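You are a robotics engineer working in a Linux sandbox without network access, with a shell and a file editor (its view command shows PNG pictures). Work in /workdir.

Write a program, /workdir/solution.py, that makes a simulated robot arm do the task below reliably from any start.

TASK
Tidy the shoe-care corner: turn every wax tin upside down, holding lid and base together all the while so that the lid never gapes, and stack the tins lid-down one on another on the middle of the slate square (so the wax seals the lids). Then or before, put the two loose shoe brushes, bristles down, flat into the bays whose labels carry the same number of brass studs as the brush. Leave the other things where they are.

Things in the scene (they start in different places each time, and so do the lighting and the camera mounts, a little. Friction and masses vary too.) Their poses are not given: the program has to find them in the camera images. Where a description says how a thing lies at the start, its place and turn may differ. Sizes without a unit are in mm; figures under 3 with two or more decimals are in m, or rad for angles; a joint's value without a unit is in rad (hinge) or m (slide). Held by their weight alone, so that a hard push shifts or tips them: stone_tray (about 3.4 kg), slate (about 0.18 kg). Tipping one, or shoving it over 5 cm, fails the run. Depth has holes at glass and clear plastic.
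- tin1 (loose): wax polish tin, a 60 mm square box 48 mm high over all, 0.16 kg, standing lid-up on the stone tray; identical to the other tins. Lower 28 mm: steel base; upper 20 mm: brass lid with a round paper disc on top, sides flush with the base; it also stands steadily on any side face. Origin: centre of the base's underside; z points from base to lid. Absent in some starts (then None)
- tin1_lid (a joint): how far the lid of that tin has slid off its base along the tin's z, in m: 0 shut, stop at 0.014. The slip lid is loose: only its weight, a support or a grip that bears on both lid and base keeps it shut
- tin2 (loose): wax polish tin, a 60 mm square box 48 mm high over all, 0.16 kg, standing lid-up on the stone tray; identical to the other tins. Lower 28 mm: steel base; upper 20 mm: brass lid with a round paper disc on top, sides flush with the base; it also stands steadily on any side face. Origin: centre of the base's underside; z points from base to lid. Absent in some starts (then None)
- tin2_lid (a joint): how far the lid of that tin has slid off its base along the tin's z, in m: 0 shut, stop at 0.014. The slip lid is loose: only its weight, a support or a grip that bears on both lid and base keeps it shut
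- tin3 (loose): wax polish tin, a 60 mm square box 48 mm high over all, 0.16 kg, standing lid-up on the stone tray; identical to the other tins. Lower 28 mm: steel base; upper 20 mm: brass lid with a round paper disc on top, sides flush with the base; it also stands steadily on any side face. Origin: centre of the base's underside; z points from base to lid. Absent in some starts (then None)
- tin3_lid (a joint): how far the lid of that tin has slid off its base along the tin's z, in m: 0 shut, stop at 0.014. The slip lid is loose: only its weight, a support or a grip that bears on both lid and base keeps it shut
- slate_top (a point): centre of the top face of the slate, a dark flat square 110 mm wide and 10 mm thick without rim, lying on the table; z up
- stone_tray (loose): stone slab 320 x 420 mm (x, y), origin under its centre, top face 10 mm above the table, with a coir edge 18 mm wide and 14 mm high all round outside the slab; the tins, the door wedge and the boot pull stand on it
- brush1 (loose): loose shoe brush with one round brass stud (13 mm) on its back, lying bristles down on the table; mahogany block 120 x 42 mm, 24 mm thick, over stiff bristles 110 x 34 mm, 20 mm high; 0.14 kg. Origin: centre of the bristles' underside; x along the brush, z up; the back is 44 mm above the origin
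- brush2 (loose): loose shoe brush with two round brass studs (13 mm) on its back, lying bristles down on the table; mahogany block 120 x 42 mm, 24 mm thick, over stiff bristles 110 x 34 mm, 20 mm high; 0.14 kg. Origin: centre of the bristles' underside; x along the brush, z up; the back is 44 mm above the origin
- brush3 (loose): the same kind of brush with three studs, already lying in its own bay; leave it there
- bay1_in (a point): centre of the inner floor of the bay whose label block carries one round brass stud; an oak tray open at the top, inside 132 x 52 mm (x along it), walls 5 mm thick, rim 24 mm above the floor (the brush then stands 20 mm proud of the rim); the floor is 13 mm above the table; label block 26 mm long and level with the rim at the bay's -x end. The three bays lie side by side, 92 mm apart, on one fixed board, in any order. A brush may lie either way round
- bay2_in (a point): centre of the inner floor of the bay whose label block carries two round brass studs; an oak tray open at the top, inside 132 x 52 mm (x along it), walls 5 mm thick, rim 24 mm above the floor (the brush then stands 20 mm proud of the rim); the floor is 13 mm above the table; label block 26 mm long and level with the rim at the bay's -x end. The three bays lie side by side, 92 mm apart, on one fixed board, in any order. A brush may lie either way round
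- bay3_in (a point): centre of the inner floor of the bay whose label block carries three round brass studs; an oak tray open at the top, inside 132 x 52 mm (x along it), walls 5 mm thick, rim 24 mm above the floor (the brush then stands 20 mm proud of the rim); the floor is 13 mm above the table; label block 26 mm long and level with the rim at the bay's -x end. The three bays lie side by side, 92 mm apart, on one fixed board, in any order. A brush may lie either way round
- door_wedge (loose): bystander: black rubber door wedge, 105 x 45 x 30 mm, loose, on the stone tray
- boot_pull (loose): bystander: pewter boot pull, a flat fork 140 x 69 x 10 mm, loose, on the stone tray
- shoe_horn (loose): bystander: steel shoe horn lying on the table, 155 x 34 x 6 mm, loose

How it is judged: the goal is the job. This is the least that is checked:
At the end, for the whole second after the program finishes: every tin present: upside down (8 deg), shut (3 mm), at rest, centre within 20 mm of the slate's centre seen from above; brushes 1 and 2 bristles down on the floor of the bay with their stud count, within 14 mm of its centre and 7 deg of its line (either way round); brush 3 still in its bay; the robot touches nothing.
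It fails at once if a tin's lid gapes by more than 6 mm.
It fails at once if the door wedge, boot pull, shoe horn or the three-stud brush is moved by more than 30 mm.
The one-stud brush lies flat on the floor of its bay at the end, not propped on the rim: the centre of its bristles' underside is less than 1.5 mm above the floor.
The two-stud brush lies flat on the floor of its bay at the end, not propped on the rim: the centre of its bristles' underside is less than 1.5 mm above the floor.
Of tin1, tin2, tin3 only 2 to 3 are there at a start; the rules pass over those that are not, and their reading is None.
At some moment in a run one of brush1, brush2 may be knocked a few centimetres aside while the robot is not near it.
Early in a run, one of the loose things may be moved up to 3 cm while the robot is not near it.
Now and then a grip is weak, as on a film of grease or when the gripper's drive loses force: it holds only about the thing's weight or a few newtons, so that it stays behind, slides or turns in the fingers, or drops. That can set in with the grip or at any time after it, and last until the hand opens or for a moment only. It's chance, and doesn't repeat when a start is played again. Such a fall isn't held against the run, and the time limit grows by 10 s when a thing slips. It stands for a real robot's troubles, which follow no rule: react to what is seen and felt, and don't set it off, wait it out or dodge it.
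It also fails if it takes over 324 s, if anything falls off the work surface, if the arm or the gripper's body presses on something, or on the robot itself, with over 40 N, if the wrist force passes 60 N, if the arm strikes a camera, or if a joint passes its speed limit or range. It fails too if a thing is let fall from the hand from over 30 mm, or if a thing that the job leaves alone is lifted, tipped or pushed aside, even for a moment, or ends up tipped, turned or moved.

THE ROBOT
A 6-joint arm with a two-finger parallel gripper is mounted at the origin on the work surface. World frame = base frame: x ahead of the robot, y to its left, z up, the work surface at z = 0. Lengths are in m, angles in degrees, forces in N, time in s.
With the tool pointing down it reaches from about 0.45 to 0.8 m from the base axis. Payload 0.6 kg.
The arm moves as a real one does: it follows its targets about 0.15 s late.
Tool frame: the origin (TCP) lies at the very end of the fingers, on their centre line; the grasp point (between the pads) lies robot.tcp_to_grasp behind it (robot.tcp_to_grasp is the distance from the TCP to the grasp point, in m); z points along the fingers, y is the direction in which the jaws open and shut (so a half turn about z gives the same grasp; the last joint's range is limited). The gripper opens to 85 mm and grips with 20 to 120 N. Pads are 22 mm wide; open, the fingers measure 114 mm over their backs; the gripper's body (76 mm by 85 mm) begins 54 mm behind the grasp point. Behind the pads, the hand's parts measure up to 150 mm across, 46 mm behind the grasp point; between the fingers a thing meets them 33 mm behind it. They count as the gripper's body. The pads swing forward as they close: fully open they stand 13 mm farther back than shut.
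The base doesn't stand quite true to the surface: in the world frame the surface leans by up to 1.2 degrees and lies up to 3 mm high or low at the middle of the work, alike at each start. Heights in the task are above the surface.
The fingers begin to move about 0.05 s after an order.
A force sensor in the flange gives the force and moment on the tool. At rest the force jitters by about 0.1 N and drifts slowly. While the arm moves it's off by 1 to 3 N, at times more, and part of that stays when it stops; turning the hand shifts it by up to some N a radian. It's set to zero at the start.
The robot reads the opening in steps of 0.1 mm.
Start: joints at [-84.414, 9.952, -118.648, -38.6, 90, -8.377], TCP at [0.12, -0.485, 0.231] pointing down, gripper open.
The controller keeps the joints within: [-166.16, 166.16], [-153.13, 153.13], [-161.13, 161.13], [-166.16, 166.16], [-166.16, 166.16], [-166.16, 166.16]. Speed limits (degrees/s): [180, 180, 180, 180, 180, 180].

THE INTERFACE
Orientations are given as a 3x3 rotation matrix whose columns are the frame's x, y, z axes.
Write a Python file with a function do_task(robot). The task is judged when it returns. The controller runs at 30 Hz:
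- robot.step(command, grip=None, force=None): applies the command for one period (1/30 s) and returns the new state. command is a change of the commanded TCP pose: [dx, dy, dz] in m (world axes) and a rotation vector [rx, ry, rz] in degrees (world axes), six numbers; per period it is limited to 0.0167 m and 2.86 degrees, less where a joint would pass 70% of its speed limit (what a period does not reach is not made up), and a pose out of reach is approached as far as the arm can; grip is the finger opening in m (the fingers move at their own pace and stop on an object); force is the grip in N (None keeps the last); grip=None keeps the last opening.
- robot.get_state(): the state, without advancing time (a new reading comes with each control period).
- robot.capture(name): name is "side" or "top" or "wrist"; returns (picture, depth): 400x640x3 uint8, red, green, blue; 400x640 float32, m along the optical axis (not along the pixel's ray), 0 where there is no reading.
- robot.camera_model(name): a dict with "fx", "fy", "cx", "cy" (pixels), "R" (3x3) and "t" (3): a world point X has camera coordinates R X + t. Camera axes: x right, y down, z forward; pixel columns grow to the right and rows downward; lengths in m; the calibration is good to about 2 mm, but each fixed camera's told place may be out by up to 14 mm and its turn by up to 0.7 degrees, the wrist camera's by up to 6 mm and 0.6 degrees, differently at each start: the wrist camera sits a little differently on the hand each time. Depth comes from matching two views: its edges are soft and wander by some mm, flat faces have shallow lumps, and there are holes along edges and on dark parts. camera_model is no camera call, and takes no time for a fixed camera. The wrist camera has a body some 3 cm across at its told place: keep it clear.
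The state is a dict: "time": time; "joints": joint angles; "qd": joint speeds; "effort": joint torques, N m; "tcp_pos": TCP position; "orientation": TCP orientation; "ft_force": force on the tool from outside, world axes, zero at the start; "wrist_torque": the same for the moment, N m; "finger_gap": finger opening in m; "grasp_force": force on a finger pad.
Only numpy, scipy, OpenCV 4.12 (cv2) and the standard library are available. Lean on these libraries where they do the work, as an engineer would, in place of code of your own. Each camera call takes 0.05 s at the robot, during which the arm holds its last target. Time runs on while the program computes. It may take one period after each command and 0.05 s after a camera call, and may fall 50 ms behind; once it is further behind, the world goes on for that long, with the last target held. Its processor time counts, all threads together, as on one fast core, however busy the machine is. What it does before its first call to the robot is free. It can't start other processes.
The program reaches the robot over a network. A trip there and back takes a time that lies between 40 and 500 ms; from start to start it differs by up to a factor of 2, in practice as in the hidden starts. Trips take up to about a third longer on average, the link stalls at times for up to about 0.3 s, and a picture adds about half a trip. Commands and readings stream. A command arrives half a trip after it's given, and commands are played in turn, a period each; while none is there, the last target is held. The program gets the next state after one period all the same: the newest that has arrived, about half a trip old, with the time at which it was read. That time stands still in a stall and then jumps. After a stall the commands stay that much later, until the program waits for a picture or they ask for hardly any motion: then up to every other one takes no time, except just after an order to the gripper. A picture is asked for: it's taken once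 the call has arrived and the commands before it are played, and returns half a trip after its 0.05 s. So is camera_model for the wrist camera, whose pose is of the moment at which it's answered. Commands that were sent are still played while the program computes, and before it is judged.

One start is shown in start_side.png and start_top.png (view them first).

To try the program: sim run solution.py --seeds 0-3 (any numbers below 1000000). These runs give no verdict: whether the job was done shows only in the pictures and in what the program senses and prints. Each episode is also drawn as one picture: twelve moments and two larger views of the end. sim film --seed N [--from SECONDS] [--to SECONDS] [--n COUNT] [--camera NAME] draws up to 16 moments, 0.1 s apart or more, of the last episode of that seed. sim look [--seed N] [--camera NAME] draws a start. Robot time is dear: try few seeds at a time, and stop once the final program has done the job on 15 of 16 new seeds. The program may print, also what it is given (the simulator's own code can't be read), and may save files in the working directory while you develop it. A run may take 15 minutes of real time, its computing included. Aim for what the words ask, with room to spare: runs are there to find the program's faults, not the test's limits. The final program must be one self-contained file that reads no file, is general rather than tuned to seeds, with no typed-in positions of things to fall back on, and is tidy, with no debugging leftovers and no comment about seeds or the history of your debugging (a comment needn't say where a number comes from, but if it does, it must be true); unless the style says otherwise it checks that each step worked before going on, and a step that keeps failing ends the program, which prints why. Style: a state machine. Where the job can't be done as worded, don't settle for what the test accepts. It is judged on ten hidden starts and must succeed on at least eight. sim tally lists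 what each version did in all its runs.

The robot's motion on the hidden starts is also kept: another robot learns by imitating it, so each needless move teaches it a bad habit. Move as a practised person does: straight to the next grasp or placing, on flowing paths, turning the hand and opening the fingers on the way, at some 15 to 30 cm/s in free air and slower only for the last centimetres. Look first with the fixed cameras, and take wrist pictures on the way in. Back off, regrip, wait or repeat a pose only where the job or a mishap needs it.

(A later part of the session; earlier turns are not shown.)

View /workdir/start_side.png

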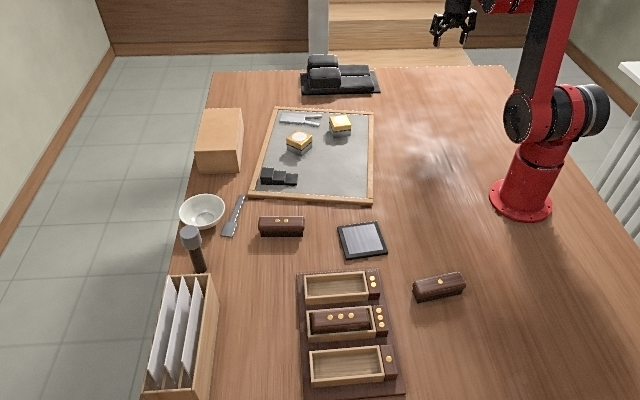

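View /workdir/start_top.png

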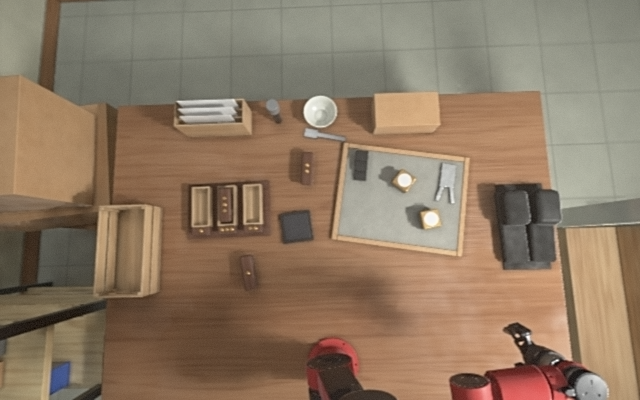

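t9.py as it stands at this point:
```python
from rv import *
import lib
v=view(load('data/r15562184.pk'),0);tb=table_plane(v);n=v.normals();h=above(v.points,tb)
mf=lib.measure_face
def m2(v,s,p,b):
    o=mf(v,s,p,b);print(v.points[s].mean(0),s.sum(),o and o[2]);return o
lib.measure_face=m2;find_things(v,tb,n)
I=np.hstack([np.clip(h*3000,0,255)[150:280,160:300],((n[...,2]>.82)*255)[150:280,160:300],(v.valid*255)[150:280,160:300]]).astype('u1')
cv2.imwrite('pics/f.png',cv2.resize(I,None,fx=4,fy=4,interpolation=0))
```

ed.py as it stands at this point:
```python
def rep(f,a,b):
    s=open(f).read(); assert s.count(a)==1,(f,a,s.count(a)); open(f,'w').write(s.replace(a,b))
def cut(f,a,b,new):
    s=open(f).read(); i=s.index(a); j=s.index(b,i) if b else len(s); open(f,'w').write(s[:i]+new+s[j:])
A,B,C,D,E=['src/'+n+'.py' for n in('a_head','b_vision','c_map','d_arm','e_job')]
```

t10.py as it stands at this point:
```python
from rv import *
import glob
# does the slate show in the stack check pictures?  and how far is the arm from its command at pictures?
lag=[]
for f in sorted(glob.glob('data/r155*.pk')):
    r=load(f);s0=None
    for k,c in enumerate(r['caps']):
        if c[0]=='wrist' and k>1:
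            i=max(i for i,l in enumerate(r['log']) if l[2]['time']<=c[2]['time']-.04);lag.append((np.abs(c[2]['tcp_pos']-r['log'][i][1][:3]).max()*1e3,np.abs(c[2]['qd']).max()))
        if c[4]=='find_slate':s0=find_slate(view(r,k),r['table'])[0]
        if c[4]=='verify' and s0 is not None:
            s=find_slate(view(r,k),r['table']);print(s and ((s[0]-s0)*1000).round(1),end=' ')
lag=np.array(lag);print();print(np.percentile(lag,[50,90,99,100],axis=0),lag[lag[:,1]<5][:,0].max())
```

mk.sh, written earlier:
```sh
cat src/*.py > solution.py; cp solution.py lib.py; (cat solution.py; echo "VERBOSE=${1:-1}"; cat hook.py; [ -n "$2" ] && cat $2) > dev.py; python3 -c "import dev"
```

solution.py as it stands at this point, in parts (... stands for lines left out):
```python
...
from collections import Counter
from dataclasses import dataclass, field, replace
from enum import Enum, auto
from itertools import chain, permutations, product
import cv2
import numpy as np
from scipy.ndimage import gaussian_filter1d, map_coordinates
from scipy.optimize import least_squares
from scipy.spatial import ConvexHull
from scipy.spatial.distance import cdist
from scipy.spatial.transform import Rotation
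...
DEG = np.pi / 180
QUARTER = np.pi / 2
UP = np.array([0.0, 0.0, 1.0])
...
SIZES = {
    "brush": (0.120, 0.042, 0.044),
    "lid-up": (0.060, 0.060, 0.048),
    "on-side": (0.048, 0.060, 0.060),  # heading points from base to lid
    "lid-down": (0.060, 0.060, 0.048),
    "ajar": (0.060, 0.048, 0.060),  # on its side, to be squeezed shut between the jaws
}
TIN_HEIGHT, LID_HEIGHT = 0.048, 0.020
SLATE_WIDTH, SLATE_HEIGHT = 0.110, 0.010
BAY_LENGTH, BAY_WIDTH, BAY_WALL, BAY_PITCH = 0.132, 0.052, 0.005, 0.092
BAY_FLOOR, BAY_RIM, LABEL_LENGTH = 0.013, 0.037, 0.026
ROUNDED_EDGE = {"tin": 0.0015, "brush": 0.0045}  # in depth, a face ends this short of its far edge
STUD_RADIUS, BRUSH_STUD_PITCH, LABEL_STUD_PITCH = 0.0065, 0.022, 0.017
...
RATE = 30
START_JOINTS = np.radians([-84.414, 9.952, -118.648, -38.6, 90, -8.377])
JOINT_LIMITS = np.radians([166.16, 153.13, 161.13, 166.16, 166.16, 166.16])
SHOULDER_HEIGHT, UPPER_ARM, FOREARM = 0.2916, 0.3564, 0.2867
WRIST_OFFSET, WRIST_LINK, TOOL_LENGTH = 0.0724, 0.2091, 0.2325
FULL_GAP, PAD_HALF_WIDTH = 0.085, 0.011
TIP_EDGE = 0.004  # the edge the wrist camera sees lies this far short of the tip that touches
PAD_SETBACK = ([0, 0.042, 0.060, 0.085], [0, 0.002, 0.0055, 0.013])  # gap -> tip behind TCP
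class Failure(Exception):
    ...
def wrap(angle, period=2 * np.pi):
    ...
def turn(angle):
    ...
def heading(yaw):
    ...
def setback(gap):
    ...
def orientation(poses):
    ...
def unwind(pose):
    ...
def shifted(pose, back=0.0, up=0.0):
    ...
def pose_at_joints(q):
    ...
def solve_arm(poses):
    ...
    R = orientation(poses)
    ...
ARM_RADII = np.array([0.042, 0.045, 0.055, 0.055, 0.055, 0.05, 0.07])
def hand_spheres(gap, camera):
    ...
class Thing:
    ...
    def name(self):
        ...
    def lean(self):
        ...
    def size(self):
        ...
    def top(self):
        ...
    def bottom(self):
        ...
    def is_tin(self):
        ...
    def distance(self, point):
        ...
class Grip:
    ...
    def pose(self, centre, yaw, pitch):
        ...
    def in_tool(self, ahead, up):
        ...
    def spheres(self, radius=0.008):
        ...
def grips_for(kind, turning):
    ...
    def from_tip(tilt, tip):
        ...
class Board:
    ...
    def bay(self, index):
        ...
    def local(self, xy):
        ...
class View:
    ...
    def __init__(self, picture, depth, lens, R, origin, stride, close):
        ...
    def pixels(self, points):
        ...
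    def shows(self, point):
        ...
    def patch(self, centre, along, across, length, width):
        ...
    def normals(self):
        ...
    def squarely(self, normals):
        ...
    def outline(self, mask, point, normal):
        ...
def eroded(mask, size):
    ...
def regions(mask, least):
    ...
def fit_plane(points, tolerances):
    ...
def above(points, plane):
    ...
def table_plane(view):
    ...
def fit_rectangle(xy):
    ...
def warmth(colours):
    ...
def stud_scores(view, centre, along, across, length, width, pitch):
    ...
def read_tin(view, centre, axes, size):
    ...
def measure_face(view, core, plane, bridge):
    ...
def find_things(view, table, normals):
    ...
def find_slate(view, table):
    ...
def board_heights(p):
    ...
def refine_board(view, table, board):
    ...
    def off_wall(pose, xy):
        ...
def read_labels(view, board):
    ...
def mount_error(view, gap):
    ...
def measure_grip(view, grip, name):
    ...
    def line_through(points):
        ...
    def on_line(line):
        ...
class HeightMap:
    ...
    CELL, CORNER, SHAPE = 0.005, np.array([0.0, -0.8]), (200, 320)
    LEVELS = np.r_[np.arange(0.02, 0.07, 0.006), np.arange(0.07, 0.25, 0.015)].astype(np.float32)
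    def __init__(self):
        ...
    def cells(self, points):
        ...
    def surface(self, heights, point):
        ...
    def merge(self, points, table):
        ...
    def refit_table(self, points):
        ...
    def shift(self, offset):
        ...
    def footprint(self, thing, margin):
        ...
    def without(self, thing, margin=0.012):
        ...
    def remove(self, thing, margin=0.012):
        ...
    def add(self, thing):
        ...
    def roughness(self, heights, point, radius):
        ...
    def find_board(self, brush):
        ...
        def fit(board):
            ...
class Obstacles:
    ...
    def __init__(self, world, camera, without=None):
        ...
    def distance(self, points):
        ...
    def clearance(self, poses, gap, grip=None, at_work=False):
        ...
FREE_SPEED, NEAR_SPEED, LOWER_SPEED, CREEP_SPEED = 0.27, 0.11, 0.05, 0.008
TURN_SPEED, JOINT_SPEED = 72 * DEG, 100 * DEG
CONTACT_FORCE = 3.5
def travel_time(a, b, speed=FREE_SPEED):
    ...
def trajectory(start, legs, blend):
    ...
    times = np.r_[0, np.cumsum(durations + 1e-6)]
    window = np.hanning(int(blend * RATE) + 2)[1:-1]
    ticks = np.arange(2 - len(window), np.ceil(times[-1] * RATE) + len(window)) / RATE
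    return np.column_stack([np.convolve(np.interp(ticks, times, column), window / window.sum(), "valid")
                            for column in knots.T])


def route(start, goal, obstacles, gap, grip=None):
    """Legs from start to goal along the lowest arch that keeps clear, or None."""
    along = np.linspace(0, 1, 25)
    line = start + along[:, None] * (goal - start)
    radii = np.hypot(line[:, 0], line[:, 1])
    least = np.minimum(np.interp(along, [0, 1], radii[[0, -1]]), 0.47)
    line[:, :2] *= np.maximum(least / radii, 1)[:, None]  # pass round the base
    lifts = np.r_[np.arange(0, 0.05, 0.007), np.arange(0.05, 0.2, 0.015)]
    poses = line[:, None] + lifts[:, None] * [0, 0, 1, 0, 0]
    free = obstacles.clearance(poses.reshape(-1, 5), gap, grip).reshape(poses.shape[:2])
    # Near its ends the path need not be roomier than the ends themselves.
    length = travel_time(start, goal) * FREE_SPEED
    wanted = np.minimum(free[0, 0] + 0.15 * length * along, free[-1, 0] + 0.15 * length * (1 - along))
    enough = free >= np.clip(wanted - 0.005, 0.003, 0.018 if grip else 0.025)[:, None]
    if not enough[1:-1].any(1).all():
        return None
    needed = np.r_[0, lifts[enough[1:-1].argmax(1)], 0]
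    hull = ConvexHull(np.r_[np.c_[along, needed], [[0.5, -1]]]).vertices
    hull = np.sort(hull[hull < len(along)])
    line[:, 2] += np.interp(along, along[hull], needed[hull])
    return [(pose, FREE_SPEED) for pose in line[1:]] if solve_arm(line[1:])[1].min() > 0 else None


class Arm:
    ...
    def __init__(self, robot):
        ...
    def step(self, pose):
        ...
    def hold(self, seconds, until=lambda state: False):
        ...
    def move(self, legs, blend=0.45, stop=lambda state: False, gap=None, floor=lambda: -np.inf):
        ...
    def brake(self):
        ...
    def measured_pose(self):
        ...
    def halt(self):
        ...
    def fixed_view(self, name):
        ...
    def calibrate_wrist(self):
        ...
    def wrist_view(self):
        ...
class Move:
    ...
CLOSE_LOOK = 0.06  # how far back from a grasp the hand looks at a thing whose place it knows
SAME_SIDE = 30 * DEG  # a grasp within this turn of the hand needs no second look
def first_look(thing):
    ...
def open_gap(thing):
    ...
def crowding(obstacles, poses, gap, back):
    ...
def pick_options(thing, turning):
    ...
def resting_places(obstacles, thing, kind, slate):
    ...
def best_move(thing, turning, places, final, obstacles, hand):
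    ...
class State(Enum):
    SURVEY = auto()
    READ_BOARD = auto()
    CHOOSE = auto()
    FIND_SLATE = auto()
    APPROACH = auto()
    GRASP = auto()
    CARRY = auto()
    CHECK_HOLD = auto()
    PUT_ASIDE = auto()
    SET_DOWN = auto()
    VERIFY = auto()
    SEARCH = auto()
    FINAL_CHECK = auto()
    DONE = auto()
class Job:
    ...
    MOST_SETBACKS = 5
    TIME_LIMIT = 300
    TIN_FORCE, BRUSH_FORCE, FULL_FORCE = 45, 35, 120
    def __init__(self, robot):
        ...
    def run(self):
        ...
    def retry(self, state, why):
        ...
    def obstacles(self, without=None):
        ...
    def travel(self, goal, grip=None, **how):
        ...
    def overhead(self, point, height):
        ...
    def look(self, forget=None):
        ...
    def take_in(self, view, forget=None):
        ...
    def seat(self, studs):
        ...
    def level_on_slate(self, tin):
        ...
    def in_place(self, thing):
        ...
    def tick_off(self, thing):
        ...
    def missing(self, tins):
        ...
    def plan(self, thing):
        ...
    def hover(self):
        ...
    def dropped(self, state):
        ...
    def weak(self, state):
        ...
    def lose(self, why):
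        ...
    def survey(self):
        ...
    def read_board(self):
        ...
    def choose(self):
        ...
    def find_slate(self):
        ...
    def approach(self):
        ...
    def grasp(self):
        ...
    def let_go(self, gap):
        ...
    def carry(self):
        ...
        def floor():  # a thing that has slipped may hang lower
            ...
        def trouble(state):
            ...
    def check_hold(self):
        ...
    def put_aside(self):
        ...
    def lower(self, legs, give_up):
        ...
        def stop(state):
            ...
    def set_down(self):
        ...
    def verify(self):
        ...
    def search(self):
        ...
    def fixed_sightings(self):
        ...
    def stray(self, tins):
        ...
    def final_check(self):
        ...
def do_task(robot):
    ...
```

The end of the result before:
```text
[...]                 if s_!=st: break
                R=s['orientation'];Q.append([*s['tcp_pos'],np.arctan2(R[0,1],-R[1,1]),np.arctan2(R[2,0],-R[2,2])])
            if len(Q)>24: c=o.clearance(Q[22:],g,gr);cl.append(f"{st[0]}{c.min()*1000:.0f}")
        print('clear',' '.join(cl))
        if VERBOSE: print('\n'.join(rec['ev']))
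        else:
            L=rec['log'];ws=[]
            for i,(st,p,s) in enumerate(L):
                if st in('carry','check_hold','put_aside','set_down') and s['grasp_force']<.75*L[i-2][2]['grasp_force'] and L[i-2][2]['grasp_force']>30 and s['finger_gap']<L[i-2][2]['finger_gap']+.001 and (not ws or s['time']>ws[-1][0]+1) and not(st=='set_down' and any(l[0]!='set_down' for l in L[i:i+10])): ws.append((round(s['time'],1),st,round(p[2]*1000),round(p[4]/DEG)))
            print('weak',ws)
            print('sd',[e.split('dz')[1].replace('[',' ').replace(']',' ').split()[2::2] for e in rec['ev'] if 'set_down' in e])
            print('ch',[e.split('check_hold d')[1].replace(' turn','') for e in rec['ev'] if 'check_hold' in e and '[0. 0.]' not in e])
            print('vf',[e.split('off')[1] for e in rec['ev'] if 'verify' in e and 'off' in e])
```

```bash
cd /workdir && cat > f106.py <<'EOF'
_tr=Job.travel
def _tr2(j,goal,grip=None,**how):
    lo=list(j.lead_out)
    try: return _tr(j,goal,grip,**how)
    except Failure:
        _pk.dump(dict(h=j.world.height,table=j.world.table,cam=j.arm.camera,pose=j.arm.pose,goal=goal,lo=lo,loose=[(t.kind,t.centre,t.yaw) for t in j.loose],pick=j.move.pick),open('data/fail.pk','wb'));raise
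Job.travel=_tr2
EOF
sh mk.sh 1 f106.py; sim run dev.py --seeds 106 | tail -30; ls data/fail.pk
```

```text
seed 106: ran (25.27 s, 0.46 s of it while the program computed)
  peaks (forces smoothed over 0.04 s; joint_speed as a share of its limit): {'wrist_N': 6.31, 'joint_speed': 0.34}
  printed:
    Stopped: no free way to [ 0.34 -0.22  0.08].
    data/r16806977.pk
    clear r149 a103 c14 a89 c7 f89
      0.0 survey 
      0.3 read_board Board(centre=array([0.5158, 0.4168, 0.0138]), yaw=np.float64(0.07915584568491321), slope=array([0.002 , 0.0008]), labels=(3, 1, 2)) table [ 0.009   0.0023 -0.0041]
      5.3 approach brush [620.2 207.5  23.8] yaw 4.0 lean 0.5 s1 | [620.2 207.5  27.8] 4 0 -> [515.8 416.8  39.8] 5 0 cost 1.3
      7.0 grasp gap 41.1 f 39 err [0.6 0.2 1.1]
      8.4 carry gap 41.1..41.1 fmin 39 zmax 0.112
     10.3 check_hold d [0. 0.] turn 0.0
     10.5 set_down dz [0.6 0.4 1.2] F 7.7
     12.3 verify brush [515.1 417.   37. ] yaw 4.6 lean 0.7 s1 off [-0.7  0.2  1.1]
     13.5 approach brush [313.5 285.3  20.3] yaw 164.2 lean 0.5 s2 | [313.5 285.3  24.3] -16 0 -> [508.5 508.5  39.9] 5 0 cost 1.6
     15.1 grasp gap 41.1 f 38 err [0.7 0.6 1. ]
     16.5 carry gap 41.1..41.2 fmin 38 zmax 0.104
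     18.6 check_hold d [0. 0.] turn 0.0
     18.8 set_down dz [0.6 0.6 0.3] F 6.3
     20.7 verify brush [508.9 509.   34.8] yaw 4.3 lean 0.6 s2 off [ 0.3  0.5 -1.1]
     21.9 choose 
     21.9 find_slate [0.45   0.1741 0.0096] table [ 0.0082  0.0015 -0.0039]
seed 106 drawn, picture: /workdir/pics/film_68_106.png
1 run
data/fail.pk
```

```bash
cd /workdir && cat > t9.py <<'EOF'
from lib import *
import pickle
np.set_printoptions(precision=3,suppress=True,linewidth=200)
d=pickle.load(open('data/fail.pk','rb'))
w=HeightMap();w.height=d['h'];w.table=d['table'];o=Obstacles(w,d['cam'])
print(d['loose'],d['pose'],d['goal'],d['pick'],d['goal'][3:]/DEG)
a,b=d['pose'],d['goal']
along=np.linspace(0,1,25);line=a+along[:,None]*(b-a)
radii=np.hypot(line[:,0],line[:,1]);least=np.minimum(np.interp(along,[0,1],radii[[0,-1]]),.47)
line[:,:2]*=np.maximum(least/radii,1)[:,None]
J,s,_=solve_arm(line)
print(np.c_[line[:,:3],J/DEG,s/DEG,o.clearance(line,.085)])
EOF
python3 t9.py
```

```text
[('lid-up', array([ 0.527, -0.297,  0.035]), np.float64(1.6584311858029797)), ('lid-up', array([ 0.399, -0.173,  0.035]), np.float64(2.244528607532745)), ('lid-up', array([ 0.378, -0.387,  0.032]), np.float64(2.2898670081379504))] [0.442 0.175 0.15  0.078 0.   ] [ 0.342 -0.219  0.075  0.674  0.96 ] [ 0.4   -0.173  0.024  0.674  0.96 ] [38.602 55.   ]
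[[   0.442    0.175    0.15    12.857   18.732 -130.608  -59.34    90.       8.372   25.191    0.131]
 [   0.442    0.16     0.147   11.174   19.465 -134.115  -65.861   89.79     5.265   21.738    0.139]
 [   0.446    0.146    0.144    9.384   21.094 -136.62   -72.294   89.836    2.05    19.254    0.143]
 [   0.448    0.131    0.141    7.331   22.942 -139.497  -79.312   90.17    -1.408   16.389    0.141]
 [   0.449    0.116    0.138    5.045   25.291 -142.243  -86.664   90.815   -5.06    13.646    0.138]
 [   0.45     0.099    0.134    2.511   28.159 -144.822  -94.299   91.797   -8.903   11.068    0.134]
 [   0.45     0.083    0.131   -0.287   31.539 -147.198 -102.132   93.134  -12.932    8.694    0.131]
 [   0.45     0.066    0.128   -3.357   35.384 -149.341 -110.036   94.844  -17.14     6.56     0.138]
 [   0.45     0.048    0.125   -6.705   39.599 -151.224 -117.838   96.932  -21.524    4.692    0.128]
 [   0.448    0.03     0.122  -10.331   44.046 -152.836 -125.326   99.395  -26.08     3.103    0.118]
 [   0.446    0.012    0.119  -14.223   48.545 -154.174 -132.257  102.218  -30.811    1.791    0.111]
 [   0.443   -0.006    0.116  -18.359   52.897 -155.257 -138.383  105.368  -35.723    0.737    0.104]
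 [   0.44    -0.024    0.113  -22.706   56.901 -156.116 -143.467  108.796  -40.829   -0.095   -1.   ]
 [   0.436   -0.043    0.11   -27.217   60.369 -156.795 -147.298  112.434  -46.149   -0.749   -1.   ]
 [   0.43    -0.061    0.106  -31.832   63.129 -157.344 -149.69   116.198  -51.707   -1.275   -1.   ]
 [   0.424   -0.079    0.103  -36.486   65.021 -157.806 -150.47   119.992  -57.533   -1.715   -1.   ]
 [   0.418   -0.097    0.1    -41.109   65.884 -158.202 -149.452  123.71   -63.657   -2.092   -1.   ]
 [   0.41    -0.115    0.097  -45.632   65.538 -158.518 -146.41   127.247  -70.105   -2.39    -1.   ]
 [   0.402   -0.132    0.094  -49.996   63.797 -158.678 -141.076  130.501  -76.89    -2.541   -1.   ]
 [   0.393   -0.148    0.091  -54.15    60.525 -158.534 -133.187  133.385  -84.002   -2.406   -1.   ]
 [   0.384   -0.164    0.088  -58.06    55.774 -157.879 -122.649  135.825  -91.4     -1.784   -1.   ]
 [   0.374   -0.179    0.085  -61.701   49.959 -156.494 -109.761  137.772  -99.004   -0.459   -1.   ]
 [   0.364   -0.193    0.082  -65.063   43.89  -154.239  -95.335  139.2   -106.699    1.727    0.049]
 [   0.353   -0.206    0.078  -68.146   38.502 -151.11   -80.472  140.109 -114.339    4.805    0.056]
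 [   0.342   -0.219    0.075  -70.955   34.472 -147.226  -66.147  140.524 -121.772    8.666    0.06 ]]
```

```bash
cd /workdir && cp lib.py lib_old.py && cat > p16.py <<'EOF'
from ed import *
cut(D,"def route(start","    lifts = np.r_",'''def route(start, goal, obstacles, gap, grip=None):
    """Legs from start to goal, as straight as the arm's reach and the obstacles allow, or None."""
    along = np.linspace(0, 1, 25)
    straight = start + along[:, None] * (goal - start)
    radii = np.hypot(straight[:, 0], straight[:, 1])
    round_base = np.maximum(radii, np.minimum(np.interp(along, [0, 1], radii[[0, -1]]), 0.47))
    lines = []
    for bow in (0, 0.03, 0.06, 0.1, 0.15, -0.04):  # outward, where the arm would fold too tightly
        line = straight.copy()
        line[:, :2] *= ((round_base + 4 * bow * along * (1 - along)) / radii)[:, None]
        lines.append(line)
    lines.sort(key=lambda line: solve_arm(line)[1].min() < 0)
    return next(filter(None, (arch(line, obstacles, gap, grip) for line in lines)), None)


def arch(line, obstacles, gap, grip):
    """Legs along the lowest arch over a line of poses that keeps clear, or None."""
    along = np.linspace(0, 1, len(line))
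''')
rep(D,"length = travel_time(start, goal) * FREE_SPEED","length = travel_time(line[0], line[-1]) * FREE_SPEED")
EOF
python3 p16.py; sh mk.sh 0; cat > t10.py <<'EOF'
import lib,lib_old,numpy as np,pickle,time
from lib import *
np.set_printoptions(precision=3,suppress=True,linewidth=200)
d=pickle.load(open('data/fail.pk','rb'))
w=HeightMap();w.height=d['h'];w.table=d['table'];o=Obstacles(w,d['cam'])
r=route(d['pose'],d['goal'],o,.085);print(np.array([p for p,_ in r])[::4])
w=HeightMap();o=Obstacles(w,d['cam'])
rng=np.random.default_rng(0)
def rp(kind):
    while 1:
        if kind=='tray': xy=[rng.uniform(.36,.68),rng.uniform(-.45,-.1)];t=rng.choice([55,45,35,0,-35,-45])
        elif kind=='slate': xy=[rng.uniform(.4,.6),rng.uniform(.05,.25)];t=rng.choice([-35,-45,0,-17])
        p=unwind([*xy,rng.uniform(.025,.035) if kind=='tray' else rng.uniform(.03,.13),rng.uniform(-np.pi,np.pi),t*DEG])
        if crowding(o,[p],.085,.09)[0]<2.5: return shifted(p,back=.09 if t>0 else 0,up=0 if t>0 else .02)
def full(m,a,b):
    if m.route(a,b,o,.085): return 0
    pt=(a+b)/2;out=np.arctan2(pt[1],pt[0]);rad=np.clip(np.hypot(*pt[:2])-.01,.4,.72)
    via=np.array([*(rad*heading(out))[:2],max(a[2],b[2],.16),(a[3]+b[3])/2,0])
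    return 1 if m.route(a,via,o,.085) and m.route(via,b,o,.085) else 2
for ka,kb in(('slate','tray'),('tray','tray')):
    res=[]
    for i in range(500):
        a,b=rp(ka),rp(kb);res.append((full(lib_old,a,b),full(lib,a,b)))
        if res[-1][1]==2: print(a,b)
    res=np.array(res);print(ka,kb,np.bincount(res[:,0],minlength=3),np.bincount(res[:,1],minlength=3))
EOF
python3 t10.py
```

```text
[[ 0.446  0.162  0.147  0.103  0.04 ]
 [ 0.469  0.104  0.134  0.202  0.2  ]
 [ 0.476  0.032  0.122  0.302  0.36 ]
 [ 0.465 -0.046  0.11   0.401  0.52 ]
 [ 0.434 -0.121  0.097  0.5    0.68 ]
 [ 0.386 -0.184  0.085  0.599  0.84 ]]
slate tray [500   0   0] [500   0   0]
tray tray [492   8   0] [498   2   0]
```

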